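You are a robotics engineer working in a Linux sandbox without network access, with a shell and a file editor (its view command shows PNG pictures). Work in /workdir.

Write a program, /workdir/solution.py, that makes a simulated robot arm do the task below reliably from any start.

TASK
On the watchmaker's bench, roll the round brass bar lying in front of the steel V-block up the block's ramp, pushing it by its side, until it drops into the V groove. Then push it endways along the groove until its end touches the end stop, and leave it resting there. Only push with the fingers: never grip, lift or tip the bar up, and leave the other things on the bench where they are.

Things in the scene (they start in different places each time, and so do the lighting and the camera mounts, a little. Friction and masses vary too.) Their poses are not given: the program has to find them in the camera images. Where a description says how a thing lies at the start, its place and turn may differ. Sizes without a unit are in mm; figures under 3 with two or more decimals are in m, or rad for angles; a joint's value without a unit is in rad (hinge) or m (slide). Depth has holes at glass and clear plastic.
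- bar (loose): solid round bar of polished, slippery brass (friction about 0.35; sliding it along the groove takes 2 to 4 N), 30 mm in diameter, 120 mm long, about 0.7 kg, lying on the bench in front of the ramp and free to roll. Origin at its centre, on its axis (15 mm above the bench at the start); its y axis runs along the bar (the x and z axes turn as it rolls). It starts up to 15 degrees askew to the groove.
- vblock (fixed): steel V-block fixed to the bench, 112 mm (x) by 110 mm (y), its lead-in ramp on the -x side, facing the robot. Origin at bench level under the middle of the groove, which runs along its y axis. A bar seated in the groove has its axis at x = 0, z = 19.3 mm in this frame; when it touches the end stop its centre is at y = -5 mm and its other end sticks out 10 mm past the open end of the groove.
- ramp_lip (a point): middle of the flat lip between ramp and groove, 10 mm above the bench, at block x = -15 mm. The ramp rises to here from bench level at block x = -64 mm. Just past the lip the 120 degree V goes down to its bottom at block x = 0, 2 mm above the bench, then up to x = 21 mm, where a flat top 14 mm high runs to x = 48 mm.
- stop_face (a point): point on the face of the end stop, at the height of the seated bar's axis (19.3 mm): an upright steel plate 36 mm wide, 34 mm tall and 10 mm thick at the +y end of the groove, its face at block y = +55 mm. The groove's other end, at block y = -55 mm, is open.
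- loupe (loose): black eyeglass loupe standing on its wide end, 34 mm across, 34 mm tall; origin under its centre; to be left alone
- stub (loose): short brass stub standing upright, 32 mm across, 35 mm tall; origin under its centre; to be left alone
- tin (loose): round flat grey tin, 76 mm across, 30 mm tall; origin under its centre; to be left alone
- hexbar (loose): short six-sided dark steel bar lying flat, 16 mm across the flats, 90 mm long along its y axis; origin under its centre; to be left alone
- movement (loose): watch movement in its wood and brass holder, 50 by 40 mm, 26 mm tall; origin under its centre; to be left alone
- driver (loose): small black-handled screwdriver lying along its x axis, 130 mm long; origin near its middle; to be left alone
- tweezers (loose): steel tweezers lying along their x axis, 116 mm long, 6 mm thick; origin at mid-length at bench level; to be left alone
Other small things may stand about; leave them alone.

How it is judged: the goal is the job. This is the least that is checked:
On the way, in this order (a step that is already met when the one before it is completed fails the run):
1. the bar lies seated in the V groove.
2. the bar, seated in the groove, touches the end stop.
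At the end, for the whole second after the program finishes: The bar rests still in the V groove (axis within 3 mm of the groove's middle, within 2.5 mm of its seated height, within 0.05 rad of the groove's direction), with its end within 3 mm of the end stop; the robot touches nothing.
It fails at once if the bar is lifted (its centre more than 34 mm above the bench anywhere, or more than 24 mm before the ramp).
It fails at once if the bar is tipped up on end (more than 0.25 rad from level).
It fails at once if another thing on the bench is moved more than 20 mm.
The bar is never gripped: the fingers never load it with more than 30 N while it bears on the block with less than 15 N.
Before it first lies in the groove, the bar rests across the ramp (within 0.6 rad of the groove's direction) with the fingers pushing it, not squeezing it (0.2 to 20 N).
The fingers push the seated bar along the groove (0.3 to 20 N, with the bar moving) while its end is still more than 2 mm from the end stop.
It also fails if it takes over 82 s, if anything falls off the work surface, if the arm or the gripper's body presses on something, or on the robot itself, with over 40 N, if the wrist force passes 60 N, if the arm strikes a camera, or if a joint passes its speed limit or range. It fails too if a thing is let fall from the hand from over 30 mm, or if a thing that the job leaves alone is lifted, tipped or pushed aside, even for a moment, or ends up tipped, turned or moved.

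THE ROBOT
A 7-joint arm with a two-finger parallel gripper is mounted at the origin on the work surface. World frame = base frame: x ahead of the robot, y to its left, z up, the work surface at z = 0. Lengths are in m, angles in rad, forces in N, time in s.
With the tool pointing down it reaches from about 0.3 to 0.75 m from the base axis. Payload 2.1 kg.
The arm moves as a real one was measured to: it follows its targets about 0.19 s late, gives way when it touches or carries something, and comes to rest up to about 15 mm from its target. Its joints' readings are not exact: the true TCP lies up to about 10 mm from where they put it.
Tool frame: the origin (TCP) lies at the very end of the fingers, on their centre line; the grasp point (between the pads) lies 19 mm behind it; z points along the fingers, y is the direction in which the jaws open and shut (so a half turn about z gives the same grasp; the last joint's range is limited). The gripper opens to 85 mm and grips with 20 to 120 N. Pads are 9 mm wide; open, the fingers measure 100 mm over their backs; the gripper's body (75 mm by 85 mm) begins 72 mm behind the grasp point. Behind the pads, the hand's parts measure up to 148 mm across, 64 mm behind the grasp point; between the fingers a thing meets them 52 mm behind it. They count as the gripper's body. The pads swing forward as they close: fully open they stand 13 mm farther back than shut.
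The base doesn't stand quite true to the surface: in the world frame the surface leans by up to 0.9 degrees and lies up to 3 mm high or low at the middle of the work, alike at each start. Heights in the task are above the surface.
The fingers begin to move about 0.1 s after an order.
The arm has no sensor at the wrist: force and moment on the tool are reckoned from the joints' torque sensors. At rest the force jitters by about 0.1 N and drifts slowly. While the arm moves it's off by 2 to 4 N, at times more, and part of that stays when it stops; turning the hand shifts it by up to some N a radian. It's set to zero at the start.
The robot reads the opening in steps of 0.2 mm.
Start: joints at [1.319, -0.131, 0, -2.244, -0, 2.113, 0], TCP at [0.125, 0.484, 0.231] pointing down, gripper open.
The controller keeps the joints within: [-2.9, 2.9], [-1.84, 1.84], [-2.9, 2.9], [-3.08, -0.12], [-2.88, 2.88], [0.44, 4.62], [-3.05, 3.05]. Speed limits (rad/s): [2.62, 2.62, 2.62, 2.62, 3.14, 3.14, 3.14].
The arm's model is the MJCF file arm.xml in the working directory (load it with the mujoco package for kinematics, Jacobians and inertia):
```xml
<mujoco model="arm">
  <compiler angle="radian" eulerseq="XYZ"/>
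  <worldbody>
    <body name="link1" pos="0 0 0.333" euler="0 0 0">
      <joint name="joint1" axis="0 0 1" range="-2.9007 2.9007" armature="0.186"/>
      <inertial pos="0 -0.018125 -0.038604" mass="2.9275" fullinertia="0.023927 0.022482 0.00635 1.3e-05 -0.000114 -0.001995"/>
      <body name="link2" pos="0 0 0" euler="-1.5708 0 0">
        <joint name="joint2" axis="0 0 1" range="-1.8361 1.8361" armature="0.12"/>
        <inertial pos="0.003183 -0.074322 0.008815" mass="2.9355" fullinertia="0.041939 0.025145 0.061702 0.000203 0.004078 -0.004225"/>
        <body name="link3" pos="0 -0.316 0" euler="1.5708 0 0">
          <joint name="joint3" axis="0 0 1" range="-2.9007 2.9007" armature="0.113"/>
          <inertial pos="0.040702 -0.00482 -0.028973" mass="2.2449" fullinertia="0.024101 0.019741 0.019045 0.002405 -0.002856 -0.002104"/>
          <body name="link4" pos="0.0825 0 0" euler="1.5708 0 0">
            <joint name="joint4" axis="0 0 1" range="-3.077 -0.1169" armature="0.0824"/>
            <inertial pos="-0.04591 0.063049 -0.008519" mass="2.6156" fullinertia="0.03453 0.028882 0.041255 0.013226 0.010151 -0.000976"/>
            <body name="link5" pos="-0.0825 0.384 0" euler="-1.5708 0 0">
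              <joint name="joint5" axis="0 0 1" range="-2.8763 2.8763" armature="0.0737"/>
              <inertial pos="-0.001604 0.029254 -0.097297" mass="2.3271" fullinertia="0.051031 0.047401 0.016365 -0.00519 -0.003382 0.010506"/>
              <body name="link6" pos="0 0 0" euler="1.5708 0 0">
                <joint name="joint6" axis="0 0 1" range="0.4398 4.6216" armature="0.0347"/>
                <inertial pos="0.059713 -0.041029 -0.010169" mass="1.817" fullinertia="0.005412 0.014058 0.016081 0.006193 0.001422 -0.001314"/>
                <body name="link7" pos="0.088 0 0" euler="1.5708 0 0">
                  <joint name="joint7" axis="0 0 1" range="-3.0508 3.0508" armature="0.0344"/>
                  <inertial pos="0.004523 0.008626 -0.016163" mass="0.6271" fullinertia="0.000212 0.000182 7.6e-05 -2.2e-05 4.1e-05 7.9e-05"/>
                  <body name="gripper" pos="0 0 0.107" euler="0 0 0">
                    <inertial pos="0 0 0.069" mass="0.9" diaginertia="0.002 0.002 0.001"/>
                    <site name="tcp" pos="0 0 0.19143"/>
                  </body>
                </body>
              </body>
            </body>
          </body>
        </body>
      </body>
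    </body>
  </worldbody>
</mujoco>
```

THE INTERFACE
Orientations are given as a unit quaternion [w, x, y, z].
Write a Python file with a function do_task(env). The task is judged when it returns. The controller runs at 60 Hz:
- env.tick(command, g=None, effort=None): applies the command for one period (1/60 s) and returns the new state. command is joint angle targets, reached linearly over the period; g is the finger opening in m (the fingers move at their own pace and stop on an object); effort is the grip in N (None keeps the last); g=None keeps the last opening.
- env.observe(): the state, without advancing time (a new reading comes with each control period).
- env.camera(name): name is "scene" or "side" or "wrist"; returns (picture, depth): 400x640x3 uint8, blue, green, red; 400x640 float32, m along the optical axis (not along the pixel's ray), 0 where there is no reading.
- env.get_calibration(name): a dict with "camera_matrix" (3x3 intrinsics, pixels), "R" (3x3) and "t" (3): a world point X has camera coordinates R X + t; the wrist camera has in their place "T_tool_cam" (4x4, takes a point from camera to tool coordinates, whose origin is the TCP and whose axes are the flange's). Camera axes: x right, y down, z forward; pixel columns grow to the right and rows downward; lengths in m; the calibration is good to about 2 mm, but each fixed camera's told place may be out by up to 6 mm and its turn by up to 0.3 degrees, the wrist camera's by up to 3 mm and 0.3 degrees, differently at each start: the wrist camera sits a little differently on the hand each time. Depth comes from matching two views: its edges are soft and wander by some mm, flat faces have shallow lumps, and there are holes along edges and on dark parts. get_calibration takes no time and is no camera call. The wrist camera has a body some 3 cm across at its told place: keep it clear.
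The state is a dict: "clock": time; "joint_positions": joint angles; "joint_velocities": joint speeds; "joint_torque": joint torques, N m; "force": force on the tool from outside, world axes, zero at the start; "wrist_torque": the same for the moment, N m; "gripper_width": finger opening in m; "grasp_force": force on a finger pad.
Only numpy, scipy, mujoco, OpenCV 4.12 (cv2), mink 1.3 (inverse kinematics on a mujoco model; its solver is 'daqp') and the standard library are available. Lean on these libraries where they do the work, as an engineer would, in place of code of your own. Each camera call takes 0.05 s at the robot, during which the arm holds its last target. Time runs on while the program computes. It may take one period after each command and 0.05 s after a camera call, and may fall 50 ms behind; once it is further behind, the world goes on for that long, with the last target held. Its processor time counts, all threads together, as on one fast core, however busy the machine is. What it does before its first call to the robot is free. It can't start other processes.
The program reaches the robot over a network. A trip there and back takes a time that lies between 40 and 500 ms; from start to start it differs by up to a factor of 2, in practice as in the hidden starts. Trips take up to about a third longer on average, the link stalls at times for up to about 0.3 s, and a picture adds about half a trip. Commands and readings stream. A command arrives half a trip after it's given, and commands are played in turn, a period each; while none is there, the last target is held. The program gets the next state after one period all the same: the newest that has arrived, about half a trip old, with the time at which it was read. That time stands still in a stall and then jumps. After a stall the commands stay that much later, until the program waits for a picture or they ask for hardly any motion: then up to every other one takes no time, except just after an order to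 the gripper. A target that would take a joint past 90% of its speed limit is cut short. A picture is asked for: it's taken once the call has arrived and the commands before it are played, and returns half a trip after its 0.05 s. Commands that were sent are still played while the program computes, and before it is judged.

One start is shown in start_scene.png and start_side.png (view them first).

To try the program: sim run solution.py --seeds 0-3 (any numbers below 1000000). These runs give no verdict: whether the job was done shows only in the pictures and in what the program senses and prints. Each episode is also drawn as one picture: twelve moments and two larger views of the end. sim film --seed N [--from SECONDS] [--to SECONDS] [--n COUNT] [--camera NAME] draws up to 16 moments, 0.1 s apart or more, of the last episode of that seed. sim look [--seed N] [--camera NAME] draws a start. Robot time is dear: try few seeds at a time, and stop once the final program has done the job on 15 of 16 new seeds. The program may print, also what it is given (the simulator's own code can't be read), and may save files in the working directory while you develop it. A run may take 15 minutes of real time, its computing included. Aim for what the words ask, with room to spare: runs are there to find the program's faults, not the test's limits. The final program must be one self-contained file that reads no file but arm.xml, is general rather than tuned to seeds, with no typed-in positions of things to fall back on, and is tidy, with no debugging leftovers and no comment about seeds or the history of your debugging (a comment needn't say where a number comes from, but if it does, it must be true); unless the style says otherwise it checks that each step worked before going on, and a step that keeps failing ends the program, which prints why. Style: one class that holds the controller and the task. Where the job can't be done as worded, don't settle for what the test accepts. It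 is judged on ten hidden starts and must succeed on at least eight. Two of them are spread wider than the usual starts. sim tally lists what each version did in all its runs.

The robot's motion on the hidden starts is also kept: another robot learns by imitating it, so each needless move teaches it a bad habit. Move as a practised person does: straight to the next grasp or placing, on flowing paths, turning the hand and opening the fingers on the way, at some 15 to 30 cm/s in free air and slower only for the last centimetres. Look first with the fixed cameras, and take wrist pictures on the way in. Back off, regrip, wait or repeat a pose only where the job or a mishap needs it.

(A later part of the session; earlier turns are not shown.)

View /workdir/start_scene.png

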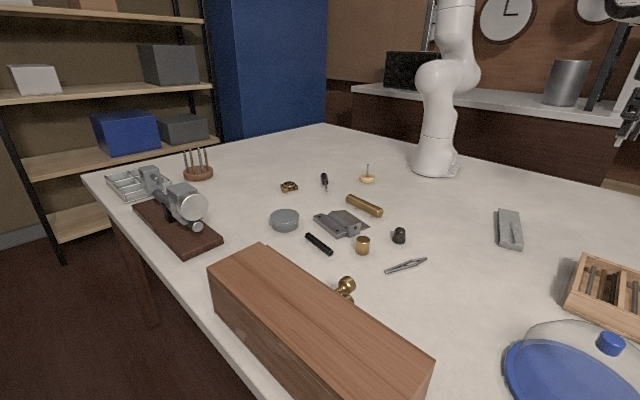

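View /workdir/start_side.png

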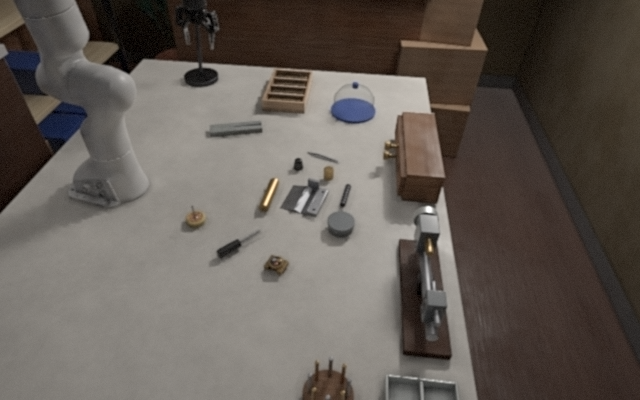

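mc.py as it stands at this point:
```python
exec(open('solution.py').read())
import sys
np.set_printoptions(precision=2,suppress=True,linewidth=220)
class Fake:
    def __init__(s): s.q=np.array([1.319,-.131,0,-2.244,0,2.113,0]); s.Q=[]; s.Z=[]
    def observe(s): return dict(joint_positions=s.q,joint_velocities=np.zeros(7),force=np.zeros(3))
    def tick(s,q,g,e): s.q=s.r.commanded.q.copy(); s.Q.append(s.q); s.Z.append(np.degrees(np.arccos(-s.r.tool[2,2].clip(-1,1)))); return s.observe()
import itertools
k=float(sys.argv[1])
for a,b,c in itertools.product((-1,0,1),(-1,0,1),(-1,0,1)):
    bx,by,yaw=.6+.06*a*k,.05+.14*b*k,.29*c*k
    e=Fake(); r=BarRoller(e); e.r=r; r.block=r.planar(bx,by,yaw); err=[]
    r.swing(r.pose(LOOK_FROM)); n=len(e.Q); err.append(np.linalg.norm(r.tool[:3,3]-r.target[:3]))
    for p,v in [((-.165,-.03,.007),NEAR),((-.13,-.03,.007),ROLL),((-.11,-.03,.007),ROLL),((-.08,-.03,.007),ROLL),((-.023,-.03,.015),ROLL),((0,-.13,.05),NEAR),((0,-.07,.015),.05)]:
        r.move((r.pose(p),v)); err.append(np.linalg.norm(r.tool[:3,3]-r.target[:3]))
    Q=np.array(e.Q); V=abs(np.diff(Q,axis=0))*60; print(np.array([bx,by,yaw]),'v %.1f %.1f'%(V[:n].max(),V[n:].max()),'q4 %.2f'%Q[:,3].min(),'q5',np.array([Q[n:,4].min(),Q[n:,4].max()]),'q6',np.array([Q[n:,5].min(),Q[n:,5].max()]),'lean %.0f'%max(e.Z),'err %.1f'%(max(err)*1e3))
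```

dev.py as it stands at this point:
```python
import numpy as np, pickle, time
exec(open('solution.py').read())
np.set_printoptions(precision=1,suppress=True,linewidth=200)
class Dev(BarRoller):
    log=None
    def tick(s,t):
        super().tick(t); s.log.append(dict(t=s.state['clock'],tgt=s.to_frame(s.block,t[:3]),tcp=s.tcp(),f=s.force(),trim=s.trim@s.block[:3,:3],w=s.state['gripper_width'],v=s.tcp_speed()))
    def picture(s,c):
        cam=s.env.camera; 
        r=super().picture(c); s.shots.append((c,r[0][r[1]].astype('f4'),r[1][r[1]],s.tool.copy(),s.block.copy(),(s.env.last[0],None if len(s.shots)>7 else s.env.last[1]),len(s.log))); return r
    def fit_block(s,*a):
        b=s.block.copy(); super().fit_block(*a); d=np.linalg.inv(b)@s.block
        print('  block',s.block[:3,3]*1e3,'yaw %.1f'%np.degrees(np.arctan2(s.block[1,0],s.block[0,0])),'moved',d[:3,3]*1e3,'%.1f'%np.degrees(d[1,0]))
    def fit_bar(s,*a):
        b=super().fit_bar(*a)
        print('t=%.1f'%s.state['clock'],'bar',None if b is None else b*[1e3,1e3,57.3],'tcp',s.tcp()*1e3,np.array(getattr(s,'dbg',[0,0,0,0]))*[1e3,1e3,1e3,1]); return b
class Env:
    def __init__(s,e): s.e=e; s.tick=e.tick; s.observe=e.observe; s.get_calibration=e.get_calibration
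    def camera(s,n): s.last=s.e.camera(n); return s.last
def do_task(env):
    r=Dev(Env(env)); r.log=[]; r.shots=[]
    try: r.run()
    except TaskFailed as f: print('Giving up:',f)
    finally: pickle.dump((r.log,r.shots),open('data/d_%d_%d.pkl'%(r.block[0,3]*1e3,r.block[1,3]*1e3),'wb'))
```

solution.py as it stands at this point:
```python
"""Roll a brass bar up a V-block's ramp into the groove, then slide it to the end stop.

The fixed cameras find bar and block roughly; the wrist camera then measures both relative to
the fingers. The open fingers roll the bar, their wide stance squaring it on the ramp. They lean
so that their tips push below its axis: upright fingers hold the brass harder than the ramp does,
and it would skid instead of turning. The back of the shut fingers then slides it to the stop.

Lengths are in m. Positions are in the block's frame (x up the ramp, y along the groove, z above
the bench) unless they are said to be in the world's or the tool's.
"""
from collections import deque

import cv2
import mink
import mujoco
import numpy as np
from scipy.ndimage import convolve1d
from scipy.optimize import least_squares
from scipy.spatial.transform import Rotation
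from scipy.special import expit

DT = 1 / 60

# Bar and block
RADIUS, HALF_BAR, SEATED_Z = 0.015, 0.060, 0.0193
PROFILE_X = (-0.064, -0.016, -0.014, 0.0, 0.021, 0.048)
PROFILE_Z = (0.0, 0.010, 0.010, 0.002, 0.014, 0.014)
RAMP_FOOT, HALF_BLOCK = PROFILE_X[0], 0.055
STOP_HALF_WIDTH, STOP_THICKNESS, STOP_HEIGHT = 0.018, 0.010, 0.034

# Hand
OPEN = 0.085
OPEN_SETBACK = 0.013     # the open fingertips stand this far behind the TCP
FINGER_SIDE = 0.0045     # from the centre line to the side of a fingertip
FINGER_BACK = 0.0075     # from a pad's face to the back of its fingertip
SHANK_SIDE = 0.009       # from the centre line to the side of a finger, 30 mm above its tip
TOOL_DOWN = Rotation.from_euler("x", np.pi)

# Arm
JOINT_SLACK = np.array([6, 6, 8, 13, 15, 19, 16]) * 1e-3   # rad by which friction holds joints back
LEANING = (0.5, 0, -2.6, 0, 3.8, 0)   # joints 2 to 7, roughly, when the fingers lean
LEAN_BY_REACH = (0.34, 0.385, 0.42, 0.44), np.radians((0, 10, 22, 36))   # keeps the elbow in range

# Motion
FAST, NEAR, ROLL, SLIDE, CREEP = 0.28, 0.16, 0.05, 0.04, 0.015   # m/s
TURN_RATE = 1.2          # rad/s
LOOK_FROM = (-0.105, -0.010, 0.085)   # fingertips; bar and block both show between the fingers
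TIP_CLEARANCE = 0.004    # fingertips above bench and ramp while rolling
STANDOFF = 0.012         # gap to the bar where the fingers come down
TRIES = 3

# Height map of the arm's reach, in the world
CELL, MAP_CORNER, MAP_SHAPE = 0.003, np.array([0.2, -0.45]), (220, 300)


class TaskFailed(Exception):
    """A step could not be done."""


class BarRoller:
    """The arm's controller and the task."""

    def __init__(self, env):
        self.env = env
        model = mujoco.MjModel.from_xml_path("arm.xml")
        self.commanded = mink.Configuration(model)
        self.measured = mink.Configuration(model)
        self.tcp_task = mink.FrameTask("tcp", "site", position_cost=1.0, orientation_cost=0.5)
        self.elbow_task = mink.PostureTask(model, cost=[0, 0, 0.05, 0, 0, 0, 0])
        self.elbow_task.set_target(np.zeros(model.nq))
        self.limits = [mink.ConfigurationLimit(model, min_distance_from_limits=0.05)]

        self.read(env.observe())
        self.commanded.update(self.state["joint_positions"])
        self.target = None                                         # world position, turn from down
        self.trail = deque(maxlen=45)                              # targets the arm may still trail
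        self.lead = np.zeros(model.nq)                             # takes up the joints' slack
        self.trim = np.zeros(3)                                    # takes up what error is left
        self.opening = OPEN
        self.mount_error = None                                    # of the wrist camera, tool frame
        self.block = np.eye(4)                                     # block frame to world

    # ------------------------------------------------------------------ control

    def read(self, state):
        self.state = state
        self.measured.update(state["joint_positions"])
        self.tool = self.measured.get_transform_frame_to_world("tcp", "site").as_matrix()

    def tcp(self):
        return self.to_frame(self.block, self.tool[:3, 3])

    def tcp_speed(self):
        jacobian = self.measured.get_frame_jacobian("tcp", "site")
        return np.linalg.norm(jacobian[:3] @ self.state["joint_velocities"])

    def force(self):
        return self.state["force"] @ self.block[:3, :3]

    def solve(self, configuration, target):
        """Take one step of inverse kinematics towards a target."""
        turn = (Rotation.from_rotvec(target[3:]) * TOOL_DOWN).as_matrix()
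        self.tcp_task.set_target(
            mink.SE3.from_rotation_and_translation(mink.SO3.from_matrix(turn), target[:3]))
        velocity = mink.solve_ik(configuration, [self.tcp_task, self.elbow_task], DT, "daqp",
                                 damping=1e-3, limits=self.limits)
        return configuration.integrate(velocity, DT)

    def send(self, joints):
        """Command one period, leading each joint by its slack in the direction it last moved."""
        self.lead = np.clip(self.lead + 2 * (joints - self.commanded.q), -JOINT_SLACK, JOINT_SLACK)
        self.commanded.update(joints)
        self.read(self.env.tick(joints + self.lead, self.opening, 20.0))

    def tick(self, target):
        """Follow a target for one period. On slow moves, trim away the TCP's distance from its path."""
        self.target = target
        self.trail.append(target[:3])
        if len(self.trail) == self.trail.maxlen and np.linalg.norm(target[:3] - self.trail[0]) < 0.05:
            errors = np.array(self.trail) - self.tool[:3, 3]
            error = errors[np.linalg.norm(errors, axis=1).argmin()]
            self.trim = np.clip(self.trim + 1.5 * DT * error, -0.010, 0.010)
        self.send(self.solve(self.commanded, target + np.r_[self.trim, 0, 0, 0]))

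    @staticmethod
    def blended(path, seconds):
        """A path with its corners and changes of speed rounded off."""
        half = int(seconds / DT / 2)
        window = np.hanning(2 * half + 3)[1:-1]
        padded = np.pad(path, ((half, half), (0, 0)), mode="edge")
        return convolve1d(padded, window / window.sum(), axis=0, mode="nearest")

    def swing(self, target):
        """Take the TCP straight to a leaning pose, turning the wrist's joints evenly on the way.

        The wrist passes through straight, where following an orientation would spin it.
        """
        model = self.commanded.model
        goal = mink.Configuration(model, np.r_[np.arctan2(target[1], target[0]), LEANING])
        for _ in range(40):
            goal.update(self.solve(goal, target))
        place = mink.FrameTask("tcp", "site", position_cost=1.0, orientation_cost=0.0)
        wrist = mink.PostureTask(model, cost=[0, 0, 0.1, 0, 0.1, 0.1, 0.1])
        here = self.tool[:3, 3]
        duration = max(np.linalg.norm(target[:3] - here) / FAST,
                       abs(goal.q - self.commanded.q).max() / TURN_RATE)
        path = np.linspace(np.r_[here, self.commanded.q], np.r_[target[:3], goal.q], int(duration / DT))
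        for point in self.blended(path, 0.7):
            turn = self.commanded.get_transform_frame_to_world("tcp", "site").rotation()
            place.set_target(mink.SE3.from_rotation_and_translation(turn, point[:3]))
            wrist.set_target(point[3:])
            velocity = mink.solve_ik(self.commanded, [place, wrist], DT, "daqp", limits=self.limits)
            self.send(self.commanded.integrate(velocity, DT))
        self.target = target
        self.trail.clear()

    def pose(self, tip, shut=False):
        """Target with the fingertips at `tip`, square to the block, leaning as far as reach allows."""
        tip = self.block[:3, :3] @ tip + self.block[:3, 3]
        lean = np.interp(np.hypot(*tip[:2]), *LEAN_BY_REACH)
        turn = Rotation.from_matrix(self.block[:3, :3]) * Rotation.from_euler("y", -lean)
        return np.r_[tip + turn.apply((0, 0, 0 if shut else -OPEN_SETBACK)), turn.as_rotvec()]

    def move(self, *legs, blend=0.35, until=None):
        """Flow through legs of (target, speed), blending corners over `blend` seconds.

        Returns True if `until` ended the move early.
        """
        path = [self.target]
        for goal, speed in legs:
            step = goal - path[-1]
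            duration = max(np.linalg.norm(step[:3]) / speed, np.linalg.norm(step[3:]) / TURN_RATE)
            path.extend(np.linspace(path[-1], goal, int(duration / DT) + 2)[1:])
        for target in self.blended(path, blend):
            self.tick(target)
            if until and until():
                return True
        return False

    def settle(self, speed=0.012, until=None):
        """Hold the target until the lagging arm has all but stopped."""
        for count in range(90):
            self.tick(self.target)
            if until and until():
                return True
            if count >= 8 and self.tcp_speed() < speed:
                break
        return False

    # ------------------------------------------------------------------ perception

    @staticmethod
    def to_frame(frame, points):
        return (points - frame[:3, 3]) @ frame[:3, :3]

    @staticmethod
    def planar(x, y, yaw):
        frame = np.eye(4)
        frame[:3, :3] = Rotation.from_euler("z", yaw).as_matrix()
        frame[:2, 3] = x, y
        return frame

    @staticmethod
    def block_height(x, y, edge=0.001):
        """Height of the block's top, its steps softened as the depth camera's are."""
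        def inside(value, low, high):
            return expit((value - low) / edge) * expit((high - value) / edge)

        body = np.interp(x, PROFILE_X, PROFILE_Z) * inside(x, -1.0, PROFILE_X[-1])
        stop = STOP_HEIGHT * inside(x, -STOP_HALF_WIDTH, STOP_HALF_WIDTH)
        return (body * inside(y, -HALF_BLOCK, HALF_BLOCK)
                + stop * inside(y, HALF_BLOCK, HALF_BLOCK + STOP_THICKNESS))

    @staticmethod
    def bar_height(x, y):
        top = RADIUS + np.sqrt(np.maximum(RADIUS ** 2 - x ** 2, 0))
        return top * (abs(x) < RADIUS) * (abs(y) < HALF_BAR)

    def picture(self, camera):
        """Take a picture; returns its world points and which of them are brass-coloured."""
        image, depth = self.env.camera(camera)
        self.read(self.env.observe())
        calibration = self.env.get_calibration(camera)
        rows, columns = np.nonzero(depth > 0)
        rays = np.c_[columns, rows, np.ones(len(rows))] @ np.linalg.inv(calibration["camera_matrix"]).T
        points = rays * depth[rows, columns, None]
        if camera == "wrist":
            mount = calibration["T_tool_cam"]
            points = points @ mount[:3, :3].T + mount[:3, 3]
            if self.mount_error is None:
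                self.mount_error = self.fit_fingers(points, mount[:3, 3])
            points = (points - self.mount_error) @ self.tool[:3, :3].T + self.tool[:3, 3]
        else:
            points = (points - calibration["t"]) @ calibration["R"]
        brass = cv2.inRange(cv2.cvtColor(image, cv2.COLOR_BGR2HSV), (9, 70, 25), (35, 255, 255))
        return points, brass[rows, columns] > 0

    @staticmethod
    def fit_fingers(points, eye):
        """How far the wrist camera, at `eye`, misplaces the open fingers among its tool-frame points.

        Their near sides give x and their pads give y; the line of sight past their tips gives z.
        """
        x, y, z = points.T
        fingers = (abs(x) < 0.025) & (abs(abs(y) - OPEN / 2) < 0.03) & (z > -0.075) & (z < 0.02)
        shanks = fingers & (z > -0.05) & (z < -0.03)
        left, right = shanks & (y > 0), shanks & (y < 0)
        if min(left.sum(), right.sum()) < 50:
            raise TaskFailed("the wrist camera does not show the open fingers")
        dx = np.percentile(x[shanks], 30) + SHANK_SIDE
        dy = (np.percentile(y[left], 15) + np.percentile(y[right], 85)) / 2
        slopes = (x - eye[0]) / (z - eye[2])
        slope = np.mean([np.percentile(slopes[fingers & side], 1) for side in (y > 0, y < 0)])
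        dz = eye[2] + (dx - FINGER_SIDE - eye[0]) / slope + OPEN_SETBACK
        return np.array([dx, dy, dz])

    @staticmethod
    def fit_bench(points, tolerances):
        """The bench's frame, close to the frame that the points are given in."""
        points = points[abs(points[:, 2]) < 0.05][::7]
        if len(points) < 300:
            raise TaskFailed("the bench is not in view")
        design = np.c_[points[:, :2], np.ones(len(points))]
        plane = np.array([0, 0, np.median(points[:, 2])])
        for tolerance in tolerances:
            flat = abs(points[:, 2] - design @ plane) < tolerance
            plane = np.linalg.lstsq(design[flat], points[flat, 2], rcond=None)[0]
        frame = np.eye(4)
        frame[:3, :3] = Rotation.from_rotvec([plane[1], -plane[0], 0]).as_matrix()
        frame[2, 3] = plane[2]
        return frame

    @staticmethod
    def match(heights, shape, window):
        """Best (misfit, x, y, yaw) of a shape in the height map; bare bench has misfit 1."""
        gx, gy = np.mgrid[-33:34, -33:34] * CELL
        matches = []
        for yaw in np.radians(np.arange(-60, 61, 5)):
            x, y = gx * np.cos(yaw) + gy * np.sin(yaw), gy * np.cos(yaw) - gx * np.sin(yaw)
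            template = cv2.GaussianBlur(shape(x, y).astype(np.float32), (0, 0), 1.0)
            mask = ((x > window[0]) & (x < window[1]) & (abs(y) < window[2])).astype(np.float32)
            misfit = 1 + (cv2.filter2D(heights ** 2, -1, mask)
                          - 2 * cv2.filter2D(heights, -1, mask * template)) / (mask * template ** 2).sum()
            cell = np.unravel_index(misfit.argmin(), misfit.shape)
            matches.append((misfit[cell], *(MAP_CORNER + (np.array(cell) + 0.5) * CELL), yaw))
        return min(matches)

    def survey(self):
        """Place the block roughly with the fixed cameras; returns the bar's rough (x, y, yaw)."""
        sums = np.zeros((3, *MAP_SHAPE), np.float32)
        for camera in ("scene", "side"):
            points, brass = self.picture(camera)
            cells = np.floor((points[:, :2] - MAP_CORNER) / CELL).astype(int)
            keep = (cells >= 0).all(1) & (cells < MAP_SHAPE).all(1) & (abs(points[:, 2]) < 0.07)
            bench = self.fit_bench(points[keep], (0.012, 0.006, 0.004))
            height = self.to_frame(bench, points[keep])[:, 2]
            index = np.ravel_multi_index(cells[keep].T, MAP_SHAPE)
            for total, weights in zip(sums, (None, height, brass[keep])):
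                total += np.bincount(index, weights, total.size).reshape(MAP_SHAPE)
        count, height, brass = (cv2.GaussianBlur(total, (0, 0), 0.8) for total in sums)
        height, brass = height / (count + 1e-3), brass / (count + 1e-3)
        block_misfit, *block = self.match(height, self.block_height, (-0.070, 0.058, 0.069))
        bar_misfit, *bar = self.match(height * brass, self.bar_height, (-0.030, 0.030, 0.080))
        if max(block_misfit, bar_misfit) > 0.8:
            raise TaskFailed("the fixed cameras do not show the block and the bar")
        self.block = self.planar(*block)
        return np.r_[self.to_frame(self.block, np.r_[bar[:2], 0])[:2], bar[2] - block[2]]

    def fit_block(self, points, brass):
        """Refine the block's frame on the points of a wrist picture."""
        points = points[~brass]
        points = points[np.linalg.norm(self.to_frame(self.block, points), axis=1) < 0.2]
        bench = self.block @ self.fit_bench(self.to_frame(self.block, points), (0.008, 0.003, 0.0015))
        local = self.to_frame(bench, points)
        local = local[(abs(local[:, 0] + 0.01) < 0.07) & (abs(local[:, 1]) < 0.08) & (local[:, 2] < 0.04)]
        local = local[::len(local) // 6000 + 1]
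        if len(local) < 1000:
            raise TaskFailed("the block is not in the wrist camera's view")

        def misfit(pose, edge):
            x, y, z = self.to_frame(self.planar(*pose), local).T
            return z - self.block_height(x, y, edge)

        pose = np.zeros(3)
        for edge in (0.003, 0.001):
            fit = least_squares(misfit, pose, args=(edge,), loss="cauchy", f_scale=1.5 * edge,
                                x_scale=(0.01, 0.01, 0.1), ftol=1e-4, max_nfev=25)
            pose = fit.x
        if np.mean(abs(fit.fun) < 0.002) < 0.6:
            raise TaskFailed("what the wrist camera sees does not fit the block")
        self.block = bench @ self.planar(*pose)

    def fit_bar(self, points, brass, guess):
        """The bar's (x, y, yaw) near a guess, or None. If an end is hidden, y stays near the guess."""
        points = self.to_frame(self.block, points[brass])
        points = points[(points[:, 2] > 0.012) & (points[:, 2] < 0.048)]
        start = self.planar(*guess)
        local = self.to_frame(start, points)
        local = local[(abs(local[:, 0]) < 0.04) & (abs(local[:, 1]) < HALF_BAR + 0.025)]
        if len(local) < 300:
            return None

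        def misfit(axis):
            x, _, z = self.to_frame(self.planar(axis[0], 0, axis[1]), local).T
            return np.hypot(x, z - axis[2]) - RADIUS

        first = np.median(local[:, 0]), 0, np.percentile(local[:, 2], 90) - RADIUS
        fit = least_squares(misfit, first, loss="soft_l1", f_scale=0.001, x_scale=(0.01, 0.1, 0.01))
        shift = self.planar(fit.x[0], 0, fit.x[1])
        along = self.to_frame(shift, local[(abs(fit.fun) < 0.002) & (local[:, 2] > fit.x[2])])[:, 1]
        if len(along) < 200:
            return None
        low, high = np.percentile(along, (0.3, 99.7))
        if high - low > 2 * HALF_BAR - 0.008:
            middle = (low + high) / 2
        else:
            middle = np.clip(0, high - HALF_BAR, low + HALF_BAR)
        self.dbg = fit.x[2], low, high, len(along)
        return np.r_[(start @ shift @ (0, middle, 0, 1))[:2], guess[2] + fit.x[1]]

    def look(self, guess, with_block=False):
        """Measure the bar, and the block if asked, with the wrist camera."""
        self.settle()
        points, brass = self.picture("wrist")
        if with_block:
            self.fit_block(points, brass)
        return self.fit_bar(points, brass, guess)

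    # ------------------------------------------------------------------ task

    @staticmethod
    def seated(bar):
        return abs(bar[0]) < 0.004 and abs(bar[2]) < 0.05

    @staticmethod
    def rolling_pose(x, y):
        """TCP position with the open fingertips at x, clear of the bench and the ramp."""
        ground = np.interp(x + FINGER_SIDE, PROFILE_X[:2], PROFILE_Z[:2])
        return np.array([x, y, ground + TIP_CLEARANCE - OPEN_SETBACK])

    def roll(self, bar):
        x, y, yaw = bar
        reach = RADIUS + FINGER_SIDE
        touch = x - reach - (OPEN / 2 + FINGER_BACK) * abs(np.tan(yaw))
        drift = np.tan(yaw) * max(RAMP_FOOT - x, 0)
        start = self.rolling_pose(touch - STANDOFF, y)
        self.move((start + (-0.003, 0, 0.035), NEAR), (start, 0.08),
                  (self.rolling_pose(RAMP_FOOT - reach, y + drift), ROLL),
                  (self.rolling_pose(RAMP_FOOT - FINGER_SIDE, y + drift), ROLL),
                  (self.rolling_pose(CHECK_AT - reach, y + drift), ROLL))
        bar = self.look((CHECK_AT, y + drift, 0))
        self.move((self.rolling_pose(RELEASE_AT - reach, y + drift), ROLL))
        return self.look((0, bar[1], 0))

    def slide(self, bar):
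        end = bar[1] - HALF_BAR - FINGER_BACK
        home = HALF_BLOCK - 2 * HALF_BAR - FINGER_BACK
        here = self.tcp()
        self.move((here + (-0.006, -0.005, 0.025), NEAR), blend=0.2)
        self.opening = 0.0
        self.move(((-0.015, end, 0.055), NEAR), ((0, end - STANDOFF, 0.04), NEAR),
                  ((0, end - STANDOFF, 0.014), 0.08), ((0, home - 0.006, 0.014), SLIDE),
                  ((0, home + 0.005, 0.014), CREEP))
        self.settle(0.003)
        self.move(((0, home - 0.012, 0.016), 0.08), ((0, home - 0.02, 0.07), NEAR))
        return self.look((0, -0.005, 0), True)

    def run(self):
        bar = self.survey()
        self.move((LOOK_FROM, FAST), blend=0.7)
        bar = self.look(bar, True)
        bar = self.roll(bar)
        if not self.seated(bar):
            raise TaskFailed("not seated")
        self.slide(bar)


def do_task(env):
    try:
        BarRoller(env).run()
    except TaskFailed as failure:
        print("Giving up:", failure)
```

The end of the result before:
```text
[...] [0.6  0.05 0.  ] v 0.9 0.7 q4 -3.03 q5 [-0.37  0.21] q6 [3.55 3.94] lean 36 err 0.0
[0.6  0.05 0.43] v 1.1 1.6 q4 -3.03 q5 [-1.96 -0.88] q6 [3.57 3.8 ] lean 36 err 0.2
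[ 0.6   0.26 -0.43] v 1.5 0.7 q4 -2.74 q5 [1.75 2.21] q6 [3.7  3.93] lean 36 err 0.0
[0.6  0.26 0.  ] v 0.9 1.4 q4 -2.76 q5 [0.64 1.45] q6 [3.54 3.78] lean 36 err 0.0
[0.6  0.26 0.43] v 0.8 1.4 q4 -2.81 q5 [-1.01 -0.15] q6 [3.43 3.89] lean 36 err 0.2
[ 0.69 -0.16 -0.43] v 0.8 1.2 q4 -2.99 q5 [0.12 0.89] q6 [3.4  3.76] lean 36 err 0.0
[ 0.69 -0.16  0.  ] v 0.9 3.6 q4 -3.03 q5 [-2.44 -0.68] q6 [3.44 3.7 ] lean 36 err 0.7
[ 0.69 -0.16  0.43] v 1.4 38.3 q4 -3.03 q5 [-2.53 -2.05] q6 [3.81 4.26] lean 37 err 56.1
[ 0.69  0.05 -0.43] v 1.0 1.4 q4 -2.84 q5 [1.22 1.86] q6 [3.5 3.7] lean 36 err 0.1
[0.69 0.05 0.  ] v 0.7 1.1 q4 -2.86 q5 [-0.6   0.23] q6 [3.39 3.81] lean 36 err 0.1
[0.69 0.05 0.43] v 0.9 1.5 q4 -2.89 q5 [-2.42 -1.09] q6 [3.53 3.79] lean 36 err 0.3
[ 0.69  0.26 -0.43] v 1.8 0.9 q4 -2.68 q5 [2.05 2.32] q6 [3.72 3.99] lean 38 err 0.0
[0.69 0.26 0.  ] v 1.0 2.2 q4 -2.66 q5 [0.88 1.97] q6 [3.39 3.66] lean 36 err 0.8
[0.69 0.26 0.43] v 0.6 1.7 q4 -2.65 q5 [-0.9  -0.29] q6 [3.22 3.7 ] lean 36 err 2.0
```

```bash
cd /workdir; python - <<'E'
import re
s=open('solution.py').read()
a=s.index('    def solve('); b=s.index('    def send(')
s=s[:a]+'''    def solve(self, configuration, target, *other_tasks):
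        """One step of inverse kinematics towards a target, moving the joints as little as it can."""
        turn = (Rotation.from_rotvec(target[3:]) * TOOL_DOWN).as_matrix()
        self.tcp_task.set_target(
            mink.SE3.from_rotation_and_translation(mink.SO3.from_matrix(turn), target[:3]))
        velocity = mink.solve_ik(configuration, [self.tcp_task, *other_tasks], DT, "daqp",
                                 damping=1e-3, limits=self.limits)
        return configuration.integrate(velocity, DT)

'''+s[b:]
s=re.sub(r"        self.elbow_task.*\n","",s)
a=s.index('    def swing('); b=s.index('    def move(')
s=s[:a]+'''    def swing(self, target):
        """Carry the TCP round the base to a leaning pose, turning the wrist's joints evenly.

        The wrist passes through straight on the way, where following an orientation would spin it.
        """
        model = self.commanded.model
        upright_elbow = mink.PostureTask(model, cost=[0, 0, 0.05, 0, 0, 0, 0])
        upright_elbow.set_target(np.zeros(model.nq))
        goal = mink.Configuration(model, np.r_[np.arctan2(target[1], target[0]), LEANING])
        for _ in range(40):
            goal.update(self.solve(goal, target, upright_elbow))

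        ends = [np.r_[np.hypot(x, y), np.arctan2(y, x), z, joints]
                for (x, y, z), joints in ((self.tool[:3, 3], self.commanded.q), (target[:3], goal.q))]
        duration = max(np.linalg.norm(target[:3] - self.tool[:3, 3]) / FAST,
                       abs(goal.q - self.commanded.q).max() / TURN_RATE)
        place = mink.FrameTask("tcp", "site", position_cost=1.0, orientation_cost=0.0)
        wrist = mink.PostureTask(model, cost=[0, 0, 0.1, 0, 0.1, 0.1, 0.1])
        for radius, bearing, z, *joints in self.blended(np.linspace(*ends, int(duration / DT)), 0.7):
            turn = self.commanded.get_transform_frame_to_world("tcp", "site").rotation()
            position = np.array([radius * np.cos(bearing), radius * np.sin(bearing), z])
            place.set_target(mink.SE3.from_rotation_and_translation(turn, position))
            wrist.set_target(np.array(joints))
            velocity = mink.solve_ik(self.commanded, [place, wrist], DT, "daqp", limits=self.limits)
            self.send(self.commanded.integrate(velocity, DT))
        self.target = target
        self.trail.clear()

    def pose(self, tip, shut=False):
        """Target with the fingertips at `tip`, square to the block, leaning as far as the elbow allows."""
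        tip = self.block[:3, :3] @ tip + self.block[:3, 3]
        leans = Rotation.from_euler("y", np.linspace(-LEAN, 0, 37)[:, None])
        turns = Rotation.from_matrix(self.block[:3, :3]) * leans
        tcps = tip + turns.apply((0, 0, 0 if shut else -OPEN_SETBACK))
        reach = np.linalg.norm(tcps + turns.apply(TCP_TO_WRIST) - SHOULDER, axis=1)
        best = np.minimum(reach, LEAST_REACH).argmax()
        return np.r_[tcps[best], turns[best].as_rotvec()]

'''+s[b:]
s=re.sub(r"LEAN_BY_REACH.*\n","""SHOULDER, TCP_TO_WRIST = (0, 0, 0.333), (-0.088, 0, 0.298)
LEAST_REACH = 0.24       # from shoulder to wrist, short of the elbow's limit
LEAN = np.radians(34)
""",s)
open('solution.py','w').write(s)
s=open('mc.py').read()
s=s.replace("'q4 %.2f'%Q[:,3].min(),","'q4 %.2f %.2f'%(Q[:n,3].min(),Q[n:,3].min()),'q3',np.array([Q[n:,2].min(),Q[n:,2].max()]),").replace("((-.08,-.03,.007),ROLL)","((-.095,-.03,.007),ROLL),((-.08,-.03,.007),ROLL)")
s=s.replace("r.move((r.pose(p),v)); err","r.move((r.pose(p),v)); ln.append(int(e.Z[-1])); oe.append(np.degrees((Rotation.from_matrix(r.tool[:3,:3])*TOOL_DOWN.inv()*Rotation.from_rotvec(r.target[3:]).inv()).magnitude())); err").replace("err=[]","err=[];ln=[];oe=[]").replace("'lean %.0f'%max(e.Z)","'lean',ln[0],ln[4],'oe %.1f'%max(oe)")
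open('mc.py','w').write(s)
E
python mc.py 1 > a.txt & python mc.py 1.5 > b.txt; wait; cat a.txt; echo; cat b.txt
```

```text
[ 0.54 -0.09 -0.29] v 0.7 1.7 q4 -2.88 -2.93 q3 [-0.01  0.54] q5 [0.12 0.91] q6 [3.27 3.99] lean 13 34 oe 0.0 err 0.1
[ 0.54 -0.09  0.  ] v 1.0 1.0 q4 -2.90 -2.95 q3 [-0.11  0.28] q5 [-1.01 -0.44] q6 [3.45 3.93] lean 22 34 oe 0.0 err 0.1
[ 0.54 -0.09  0.29] v 1.1 2.4 q4 -2.81 -2.71 q3 [-0.11  0.27] q5 [-1.98 -1.1 ] q6 [3.48 3.79] lean 33 34 oe 0.0 err 0.3
[ 0.54  0.05 -0.29] v 0.8 1.2 q4 -2.88 -2.98 q3 [-0.13  0.1 ] q5 [0.24 1.2 ] q6 [3.64 3.94] lean 33 34 oe 0.0 err 0.0
[0.54 0.05 0.  ] v 0.7 4.5 q4 -2.86 -2.91 q3 [-0.13  0.94] q5 [0.45 1.14] q6 [3.2  4.08] lean 11 34 oe 0.0 err 0.7
[0.54 0.05 0.29] v 1.0 1.0 q4 -2.91 -2.96 q3 [-0.1   0.34] q5 [-1.09 -0.49] q6 [3.43 3.92] lean 24 34 oe 0.0 err 0.1
[ 0.54  0.19 -0.29] v 1.2 1.1 q4 -2.75 -2.66 q3 [-0.21 -0.  ] q5 [0.91 1.86] q6 [3.55 3.73] lean 33 34 oe 0.0 err 0.1
[0.54 0.19 0.  ] v 0.9 1.1 q4 -2.82 -2.93 q3 [-0.05  0.11] q5 [0.23 1.1 ] q6 [3.6  3.93] lean 33 34 oe 0.0 err 0.0
[0.54 0.19 0.29] v 0.9 0.7 q4 -2.94 -2.96 q3 [-0.02  0.09] q5 [-0.42  0.11] q6 [3.51 3.94] lean 20 34 oe 0.0 err 0.0
[ 0.6  -0.09 -0.29] v 0.6 0.6 q4 -2.82 -2.92 q3 [-0.02  0.08] q5 [-0.13  0.45] q6 [3.5  3.93] lean 33 34 oe 0.0 err 0.0
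[ 0.6  -0.09  0.  ] v 0.8 1.0 q4 -2.79 -2.86 q3 [-0.11  0.43] q5 [-0.85 -0.45] q6 [3.33 3.88] lean 33 34 oe 0.0 err 0.0
[ 0.6  -0.09  0.29] v 1.0 2.4 q4 -2.68 -2.56 q3 [-0.19  0.19] q5 [-2.03 -1.21] q6 [3.48 3.79] lean 33 34 oe 0.0 err 0.3
[ 0.6   0.05 -0.29] v 0.7 1.3 q4 -2.73 -2.82 q3 [-0.04  0.15] q5 [0.43 1.3 ] q6 [3.55 3.86] lean 33 34 oe 0.0 err 0.0
[0.6  0.05 0.  ] v 0.7 0.7 q4 -2.85 -2.93 q3 [-0.01  0.11] q5 [-0.29  0.24] q6 [3.48 3.95] lean 33 34 oe 0.0 err 0.0
[0.6  0.05 0.29] v 0.9 1.2 q4 -2.77 -2.83 q3 [-0.14  0.56] q5 [-0.99 -0.58] q6 [3.26 3.87] lean 33 34 oe 0.0 err 0.1
[ 0.6   0.19 -0.29] v 1.1 1.3 q4 -2.65 -2.47 q3 [-0.25  0.  ] q5 [1.11 1.94] q6 [3.47 3.7 ] lean 33 34 oe 0.0 err 0.2
[0.6  0.19 0.  ] v 0.8 1.1 q4 -2.68 -2.79 q3 [-0.    0.18] q5 [0.4  1.15] q6 [3.5  3.85] lean 33 34 oe 0.0 err 0.0
[0.6  0.19 0.29] v 0.8 0.7 q4 -2.77 -2.86 q3 [-0.02  0.21] q5 [-0.38  0.  ] q6 [3.41 3.88] lean 33 34 oe 0.0 err 0.0
[ 0.66 -0.09 -0.29] v 0.6 0.6 q4 -2.63 -2.75 q3 [-0.    0.15] q5 [0.15 0.62] q6 [3.4  3.81] lean 33 34 oe 0.0 err 0.0
[ 0.66 -0.09  0.  ] v 0.8 0.9 q4 -2.62 -2.69 q3 [-0.17  0.47] q5 [-0.78 -0.51] q6 [3.21 3.78] lean 33 34 oe 0.0 err 0.1
[ 0.66 -0.09  0.29] v 0.9 1.3 q4 -2.58 -2.37 q3 [-0.35  0.15] q5 [-2.06 -1.32] q6 [3.5  3.93] lean 33 34 oe 0.0 err 0.2
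[ 0.66  0.05 -0.29] v 0.7 1.7 q4 -2.60 -2.64 q3 [-0.08  0.2 ] q5 [0.72 1.55] q6 [3.46 3.78] lean 33 34 oe 0.0 err 0.0
[0.66 0.05 0.  ] v 0.6 0.6 q4 -2.67 -2.77 q3 [-0.    0.19] q5 [-0.13  0.26] q6 [3.38 3.81] lean 33 34 oe 0.0 err 0.0
[0.66 0.05 0.29] v 0.8 1.3 q4 -2.60 -2.64 q3 [-0.23  0.66] q5 [-1.06 -0.73] q6 [3.11 3.78] lean 33 34 oe 0.0 err 0.1
[ 0.66  0.19 -0.29] v 1.1 1.3 q4 -2.57 -2.28 q3 [-0.3   0.01] q5 [1.64 2.07] q6 [3.43 3.7 ] lean 33 34 oe 0.0 err 0.1
[0.66 0.19 0.  ] v 0.7 1.7 q4 -2.55 -2.61 q3 [-0.01  0.3 ] q5 [0.72 1.4 ] q6 [3.4  3.78] lean 33 34 oe 0.0 err 0.0
[0.66 0.19 0.29] v 0.7 0.7 q4 -2.60 -2.69 q3 [-0.03  0.27] q5 [-0.35 -0.12] q6 [3.29 3.75] lean 33 34 oe 0.0 err 0.0

[ 0.51 -0.16 -0.43] v 2.1 3.6 q4 -2.85 -2.91 q3 [-0.98  0.01] q5 [0.68 2.82] q6 [2.86 3.32] lean 9 34 oe 0.0 err 1.2
[ 0.51 -0.16  0.  ] v 1.1 2.1 q4 -2.90 -2.93 q3 [-0.13  0.75] q5 [-1.38 -0.69] q6 [3.22 3.91] lean 33 34 oe 0.0 err 0.1
[ 0.51 -0.16  0.43] v 1.1 0.8 q4 -2.77 -2.30 q3 [-0.15  0.08] q5 [-2.13 -1.87] q6 [3.68 3.94] lean 33 34 oe 0.0 err 0.1
[ 0.51  0.05 -0.43] v 0.9 1.3 q4 -2.89 -2.92 q3 [-0.2  0.1] q5 [0.5  1.58] q6 [3.69 3.84] lean 33 34 oe 0.0 err 0.0
[0.51 0.05 0.  ] v 0.7 0.9 q4 -2.95 -2.96 q3 [-0.26  0.  ] q5 [-0.49 -0.02] q6 [3.02 3.96] lean 3 33 oe 0.0 err 0.0
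[0.51 0.05 0.43] v 1.2 2.4 q4 -2.93 -2.96 q3 [-0.13  0.46] q5 [-1.79 -0.72] q6 [3.4  3.91] lean 33 34 oe 0.0 err 0.1
[ 0.51  0.26 -0.43] v 1.2 0.6 q4 -2.72 -2.44 q3 [-0.34  0.  ] q5 [1.79 2.22] q6 [3.57 3.92] lean 33 34 oe 0.0 err 0.0
[0.51 0.26 0.  ] v 1.1 1.3 q4 -2.78 -2.82 q3 [-0.09  0.12] q5 [0.54 1.52] q6 [3.61 3.83] lean 33 34 oe 0.0 err 0.0
[0.51 0.26 0.43] v 1.0 0.7 q4 -2.95 -2.96 q3 [-0.02  0.1 ] q5 [-0.45  0.06] q6 [3.51 3.94] lean 20 34 oe 0.0 err 0.0
[ 0.6  -0.16 -0.43] v 0.7 0.7 q4 -2.76 -2.87 q3 [-0.01  0.09] q5 [0.  0.6] q6 [3.48 3.9 ] lean 33 34 oe 0.0 err 0.0
[ 0.6  -0.16  0.  ] v 0.9 1.5 q4 -2.69 -2.73 q3 [-0.18  0.71] q5 [-1.11 -0.76] q6 [3.13 3.82] lean 33 34 oe 0.0 err 0.1
[ 0.6  -0.16  0.43] v 0.9 1.3 q4 -2.64 -2.03 q3 [-0.25  0.05] q5 [-2.19 -2.01] q6 [3.73 4.1 ] lean 33 34 oe 0.0 err 0.1
[ 0.6   0.05 -0.43] v 0.8 1.4 q4 -2.71 -2.68 q3 [-0.16  0.07] q5 [0.76 1.71] q6 [3.54 3.76] lean 33 34 oe 0.0 err 0.0
[0.6  0.05 0.  ] v 0.7 0.7 q4 -2.85 -2.93 q3 [-0.01  0.11] q5 [-0.29  0.24] q6 [3.48 3.95] lean 33 34 oe 0.0 err 0.0
[0.6  0.05 0.43] v 1.0 2.7 q4 -2.71 -2.68 q3 [-0.16  0.88] q5 [-1.42 -0.96] q6 [3.02 3.8 ] lean 33 34 oe 0.0 err 0.2
[ 0.6   0.26 -0.43] v 1.3 0.6 q4 -2.62 -2.08 q3 [-0.23  0.  ] q5 [2.05 2.27] q6 [3.59 3.93] lean 33 34 oe 0.0 err 0.0
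[0.6  0.26 0.  ] v 1.0 1.7 q4 -2.61 -2.63 q3 [-0.13  0.15] q5 [0.76 1.63] q6 [3.47 3.77] lean 33 34 oe 0.0 err 0.0
[0.6  0.26 0.43] v 0.8 0.7 q4 -2.69 -2.78 q3 [-0.05  0.28] q5 [-0.45 -0.17] q6 [3.34 3.82] lean 33 34 oe 0.0 err 0.0
[ 0.69 -0.16 -0.43] v 0.7 1.4 q4 -2.51 -2.58 q3 [-0.    0.38] q5 [0.65 1.22] q6 [3.33 3.76] lean 33 34 oe 0.0 err 0.0
[ 0.69 -0.16  0.  ] v 0.8 2.4 q4 -2.50 -2.45 q3 [-0.3   0.75] q5 [-1.6  -0.91] q6 [2.97 3.73] lean 33 34 oe 0.0 err 0.2
[ 0.69 -0.16  0.43] v 0.9 42.5 q4 -2.53 -1.68 q3 [-0.92  0.08] q5 [-2.28 -1.58] q6 [3.78 4.34] lean 33 34 oe 1.3 err 72.2
[ 0.69  0.05 -0.43] v 0.9 2.1 q4 -2.56 -2.39 q3 [-0.68  0.  ] q5 [1.29 2.01] q6 [3.14 3.65] lean 33 34 oe 0.0 err 0.1
[0.69 0.05 0.  ] v 0.6 0.6 q4 -2.58 -2.69 q3 [-0.    0.19] q5 [-0.03  0.29] q6 [3.32 3.75] lean 33 34 oe 0.0 err 0.0
[0.69 0.05 0.43] v 0.8 1.9 q4 -2.54 -2.38 q3 [-0.    0.91] q5 [-1.86 -1.03] q6 [2.85 3.63] lean 33 34 oe 0.0 err 0.1
[ 0.69  0.26 -0.43] v 1.6 0.8 q4 -2.52 -1.64 q3 [-0.11  0.02] q5 [2.3  2.38] q6 [3.69 3.99] lean 33 34 oe 0.0 err 0.0
[0.69 0.26 0.  ] v 1.1 2.0 q4 -2.49 -2.17 q3 [-0.74  0.  ] q5 [1.31 2.23] q6 [3.11 3.55] lean 33 34 oe 0.0 err 0.1
[0.69 0.26 0.43] v 0.7 0.8 q4 -2.44 -2.50 q3 [-0.25  0.43] q5 [-0.7  -0.53] q6 [3.12 3.67] lean 33 34 oe 0.0 err 0.0
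```

```bash
cd /workdir; python - <<'E'
import re
s=open('solution.py').read()
a=s.index('    def send('); b=s.index('    def tick(')
s=s[:a]+'''    def send(self, joints):
        """Command the joints, in one period unless that would turn one faster than JOINT_RATE.

        Each joint is led by its slack in the direction in which it last moved.
        """
        periods = int(abs(joints - self.commanded.q).max() / (JOINT_RATE * DT)) + 1
        step = (joints - self.commanded.q) / periods
        for _ in range(periods):
            self.commanded.update(self.commanded.q + step)
            self.lead = np.clip(self.lead + 2 * step, -JOINT_SLACK, JOINT_SLACK)
            self.read(self.env.tick(self.commanded.q + self.lead, self.opening, 20.0))

'''+s[b:]
a=s.index('    def move('); b=s.index('    # ------------------------------------------------------------------ perception')
s=s[:a]+'''    def path(self, *legs, blend=0.35):
        """Targets that flow through legs of (target, speed), one for each period."""
        path = [self.target]
        for goal, speed in legs:
            step = goal - path[-1]
            duration = max(np.linalg.norm(step[:3]) / speed, np.linalg.norm(step[3:]) / TURN_RATE)
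            path.extend(np.linspace(path[-1], goal, round(duration / DT) + 1)[1:])
        return self.blended(path, blend)

    def move(self, *legs):
        for target in self.path(*legs):
            self.tick(target)

    def hold(self, until, seconds):
        """Hold the target while the lagging arm catches up; returns whether `until` came true."""
        for _ in range(int(seconds / DT)):
            self.tick(self.target)
            if until():
                return True
        return False

'''+s[b:]
s=s.replace("        self.settle()\n        points, brass","        self.hold(lambda: self.tcp_speed() < 0.012 and abs(self.tool[:3, 3] - self.target[:3]).max() < 0.01, 1.5)\n        points, brass")
s=s.replace('''    def tcp(self):
        return self.to_frame(self.block, self.tool[:3, 3])
''','''    def tip(self):
        """Where the fingertips are, when open or shut."""
        setback = OPEN_SETBACK if self.opening else 0.0
        return self.to_frame(self.block, self.tool[:3, 3] - setback * self.tool[:3, 2])
''')
s=s.replace("TURN_RATE = 1.2          # rad/s","TURN_RATE, JOINT_RATE = 1.0, 1.6   # rad/s").replace("TIP_CLEARANCE = 0.004    # fingertips above bench and ramp while rolling","""TIP_HEIGHT = 0.006       # middle of the fingertips above the ramp while rolling
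ROLL_END = -0.021        # fingertips' x, with the bar well past the lip""")
s=s.replace("int(duration / DT)), 0.7)","int(duration / DT) + 2), 0.7)")
a=s.index('    @staticmethod\n    def seated'); b=s.index('def do_task')
s=s[:a]+'''    @staticmethod
    def seated(bar):
        return bar is not None and abs(bar[0]) < 0.005 and abs(bar[2]) < 0.05

    def roll(self, bar):
        """Come down behind the bar and roll it over the lip; returns where its y should now be."""
        x, y, yaw = bar
        reach = RADIUS + FINGER_SIDE
        first = x - reach - (OPEN / 2 + FINGER_BACK) * abs(np.tan(yaw)) - STANDOFF
        foot = RAMP_FOOT - reach
        drift = np.tan(yaw) * max(RAMP_FOOT - x, 0)
        legs = [(self.pose((first - 0.004, y, 0.040)), NEAR), (self.pose((first, y, TIP_HEIGHT + 0.004)), 0.08)]
        for tip in np.linspace((first, y, TIP_HEIGHT + 0.004), (foot, y + drift, TIP_HEIGHT), 5)[1:]:
            legs.append((self.pose(tip), ROLL))
        for tip_x in (RAMP_FOOT, ROLL_END):
            ramp = np.interp(tip_x, PROFILE_X, PROFILE_Z)
            legs.append((self.pose((tip_x, y + drift, ramp + TIP_HEIGHT)), ROLL))
        self.move(*legs)
        if not self.hold(lambda: self.tip()[0] > ROLL_END - 0.004, 3.0):
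            raise TaskFailed("the bar is stuck on the ramp")
        return y + drift

    def cross_to_end(self, y):
        """Rise from behind the bar, shutting the fingers, to above its free end."""
        over_end = (0, y - HALF_BAR - FINGER_BACK - STANDOFF, 0.055)
        legs = (self.pose((ROLL_END - 0.008, y - 0.015, 0.048)), NEAR), (self.pose(over_end, shut=True), NEAR)
        for count, target in enumerate(self.path(*legs)):
            if count * DT > 0.35:
                self.opening = 0.0
            self.tick(target)

    def slide(self, bar):
        """Push the seated bar by its end until the stop is felt, and withdraw."""
        def behind_end(y, z=0.015):
            return self.pose((0.002, y, z), shut=True)

        first = bar[1] - HALF_BAR - FINGER_BACK - STANDOFF
        home = HALF_BLOCK - 2 * HALF_BAR - FINGER_BACK
        pushes = deque(maxlen=6)
        sliding = None
        for target in self.path((behind_end(first, 0.040), NEAR), (behind_end(first), 0.1),
                                (behind_end(home + 0.002), SLIDE), (behind_end(home + 0.030), CREEP)):
            self.tick(target)
            pushes.append(-self.force()[1])
            if sliding is None or self.tip()[1] < home - 0.006:
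                sliding = np.mean(pushes)
            elif np.mean(pushes) > sliding + 3.0:
                break
        self.move((behind_end(home - 0.012), NEAR), (behind_end(home - 0.020, 0.055), NEAR))

    def run(self):
        bar = self.survey()
        self.swing(self.pose(LOOK_FROM))
        bar = self.look(bar, True)
        y = self.roll(bar)
        self.cross_to_end(y)
        bar = self.look((0, y, 0), True)
        if not self.seated(bar):
            raise TaskFailed("not seated")
        self.slide(bar)
        bar = self.look((0, -0.005, 0), True)


'''+s[b:]
open('solution.py','w').write(s)
s=open('dev.py').read()
s=s.replace("tcp=s.tcp()","tcp=s.tip(),q=s.state['joint_positions'],qc=s.commanded.q.copy()").replace("s.tcp()","s.tip()").replace("tgt=s.to_frame(s.block,t[:3])","tgt=s.to_frame(s.block,t[:3]-(.013 if s.opening else 0)*s.tool[:3,2])")
s=s.replace("'%.1f'%np.degrees(d[1,0]))","'%.1f'%np.degrees(d[1,0]),'mount',s.mount_error*1e3)")
open('dev.py','w').write(s)
E
cat > touch.py <<'E'
exec(open('dev.py').read())
class Dev(Dev):
    def run(s):
        bar=s.survey(); s.swing(s.pose(LOOK_FROM)); bar=s.look(bar,True); x,y,yaw=bar; x-=.045
        s.move((s.pose((x,y,.04)),NEAR),(s.pose((x,y,.012)),.06)); s.hold(lambda:0,.6); f0=s.force()[2]
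        for i,t in enumerate(s.path((s.pose((x,y,-.012)),.006))):
            s.tick(t)
            if i%12==0: print('   %.1f %.1f'%(s.tip()[2]*1e3,s.force()[2]-f0),end=';')
            if s.force()[2]-f0>4.5: break
        s.hold(lambda:0,.4); p,b=s.picture('wrist'); p=s.to_frame(s.block,p); t=s.tip(); k=(abs(p[:,0]-t[0]+.015)<.02)&(abs(p[:,1]-t[1])<.03)&(abs(p[:,2])<.01)
        print('\ntip',t*1e3,'bench seen',np.median(p[k,2])*1e3,'lean',np.degrees(np.arccos(-s.tool[2,2])),'roll',np.degrees(s.tool[:3,1]@s.block[:3,2]))
E
sim run touch.py --seeds 1; sim run touch.py --seeds 5; sim run dev.py --seeds 0-2; ls -t data | head -3
```

```text
seed 1: ran (11.17 s, 0.25 s of it while the program computed)
  peaks (forces smoothed over 0.04 s; joint_speed as a share of its limit): {'wrist_N': 4.63, 'joint_speed': 0.32}
  printed:
      block [618.1  53.2   2.8] yaw 14.0 moved [3.4 2.9 2.8] -1.0 mount [ 4.5  2.1 -1.3]
    t=4.7 bar [-116.1  -34.    -2.1] tcp [-106.1  -19.8   84.7] [  14.7  -59.1   58.7 7717. ]
       13.8 0.1;   13.5 -0.1;   11.8 0.1;   9.0 -0.0;   7.3 0.3;   6.4 0.3;   7.4 -0.0;   9.5 0.1;   9.0 0.6;   7.7 0.8;   6.2 1.1;   4.7 4.3;
    tip [-158.2  -34.9    4.5] bench seen 0.4295878246411078 lean 35.92775959850083 roll -0.044404473921177884
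seed 1 drawn, picture: /workdir/pics/film_25_1.png
1 run
seed 5: ran (11.45 s, 0.23 s of it while the program computed)
  peaks (forces smoothed over 0.04 s; joint_speed as a share of its limit): {'wrist_N': 8.2, 'joint_speed': 0.24}
  printed:
      block [662.9  64.6   5.1] yaw -7.5 moved [4.8 6.5 5.1] -2.5 mount [ 1.2 -0.6  1.9]
    t=4.4 bar [-123.7  -35.2  -12.5] tcp [-104.2  -26.4   83.1] [  14.7  -66.7   51.1 8258. ]
       14.0 0.1;   13.3 0.2;   11.3 0.3;   8.5 -0.2;   6.6 -0.4;   7.1 -0.8;   9.2 -1.4;   10.2 -1.6;   9.0 -1.3;   7.8 -0.9;   5.5 -0.3;   3.1 1.1;   3.0 2.2;   2.9 2.9;   2.9 3.6;
    tip [-166.8  -34.9    2.7] bench seen -0.2233729398562263 lean 36.43946857802973 roll -0.08646527508121349
seed 5 drawn, picture: /workdir/pics/film_26_5.png
1 run
seed 0: ran (17.67 s, 0.48 s of it while the program computed)
  peaks (forces smoothed over 0.04 s; joint_speed as a share of its limit): {'wrist_N': 12.61, 'joint_speed': 0.33}
  printed:
      block [569.4 -36.4   6.1] yaw -15.2 moved [7.1 5.4 6.1] -5.2 mount [ 4.8 -0.8 -0.6]
    t=4.9 bar [-101.7  -23.     6.1] tcp [-114.3  -32.2   73.8] [  14.6  -68.7   48.3 6484. ]
      block [569.1 -36.7   4.1] yaw -15.6 moved [-0.2 -0.4 -1.9] -0.4 mount [ 4.8 -0.8 -0.6]
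    t=10.7 bar [ 0.7 -9.5 -0.2] tcp [  4.5 -96.   57.3] [  18.9  -55.7   74.7 7685. ]
      block [569.2 -37.9   4.3] yaw -15.7 moved [ 0.5 -1.1  0.2] -0.2 mount [ 4.8 -0.8 -0.6]
    t=16.1 bar [ 0.5 -4.6  0.3] tcp [  1.8 -91.3  52. ] [  19.   -59.5   60.3 7790. ]
seed 1: ran (17.64 s, 0.42 s of it while the program computed)
  peaks (forces smoothed over 0.04 s; joint_speed as a share of its limit): {'wrist_N': 10.29, 'joint_speed': 0.43}
  printed:
      block [618.1  53.2   2.8] yaw 14.0 moved [3.4 2.9 2.8] -1.0 mount [ 4.5  2.1 -1.3]
    t=4.7 bar [-116.1  -34.    -2.1] tcp [-106.1  -19.8   84.7] [  14.7  -59.1   58.7 7717. ]
      block [618.6  50.7   1.2] yaw 15.2 moved [-0.1 -2.6 -1.5] 1.2 mount [ 4.5  2.1 -1.3]
    t=11.2 bar [ -0.6 -37.5  -0.8] tcp [  -2.3 -115.4   56.5] [  19.   -60.9   57.8 7318. ]
      block [616.9  49.    0.8] yaw 14.4 moved [-2.1 -1.1 -0.4] -0.8 mount [ 4.5  2.1 -1.3]
    t=16.1 bar [ 0.3 -4.1  0. ] tcp [  4.4 -86.8  57.6] [  19.   -59.1   60.9 7696. ]
seed 2: ran (17.32 s, 0.35 s of it while the program computed)
  peaks (forces smoothed over 0.04 s; joint_speed as a share of its limit): {'wrist_N': 10.44, 'joint_speed': 0.29}
  printed:
      block [567.2  50.6   4.4] yaw -13.3 moved [2.4 1.8 4.4] 1.7 mount [5.4 0.  0.2]
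    t=4.3 bar [-108.   -27.9  -12.7] tcp [-103.6  -11.    82.6] [  14.6  -56.6   60.6 7156. ]
      block [567.4  51.6   4.9] yaw -13.3 moved [-0.1  1.   0.5] 0.0 mount [5.4 0.  0.2]
    t=10.3 bar [  0.2 -42.1   0.4] tcp [  -2.9 -123.5   46.3] [  18.9  -64.    55.2 7717. ]
      block [562.2  47.3   1.5] yaw -13.4 moved [-4.1 -5.4 -3.3] -0.1 mount [5.4 0.  0.2]
    t=15.8 bar [ 0.3 -4.4  0.2] tcp [  2.6 -91.1  53.2] [  18.9  -59.4   60.6 7898. ]
seed 0 drawn, picture: /workdir/pics/film_29_0.png
seed 1 drawn, picture: /workdir/pics/film_29_1.png
seed 2 drawn, picture: /workdir/pics/film_29_2.png
3 run
d_616_49.pkl
d_569_-37.pkl
d_562_47.pkl
```

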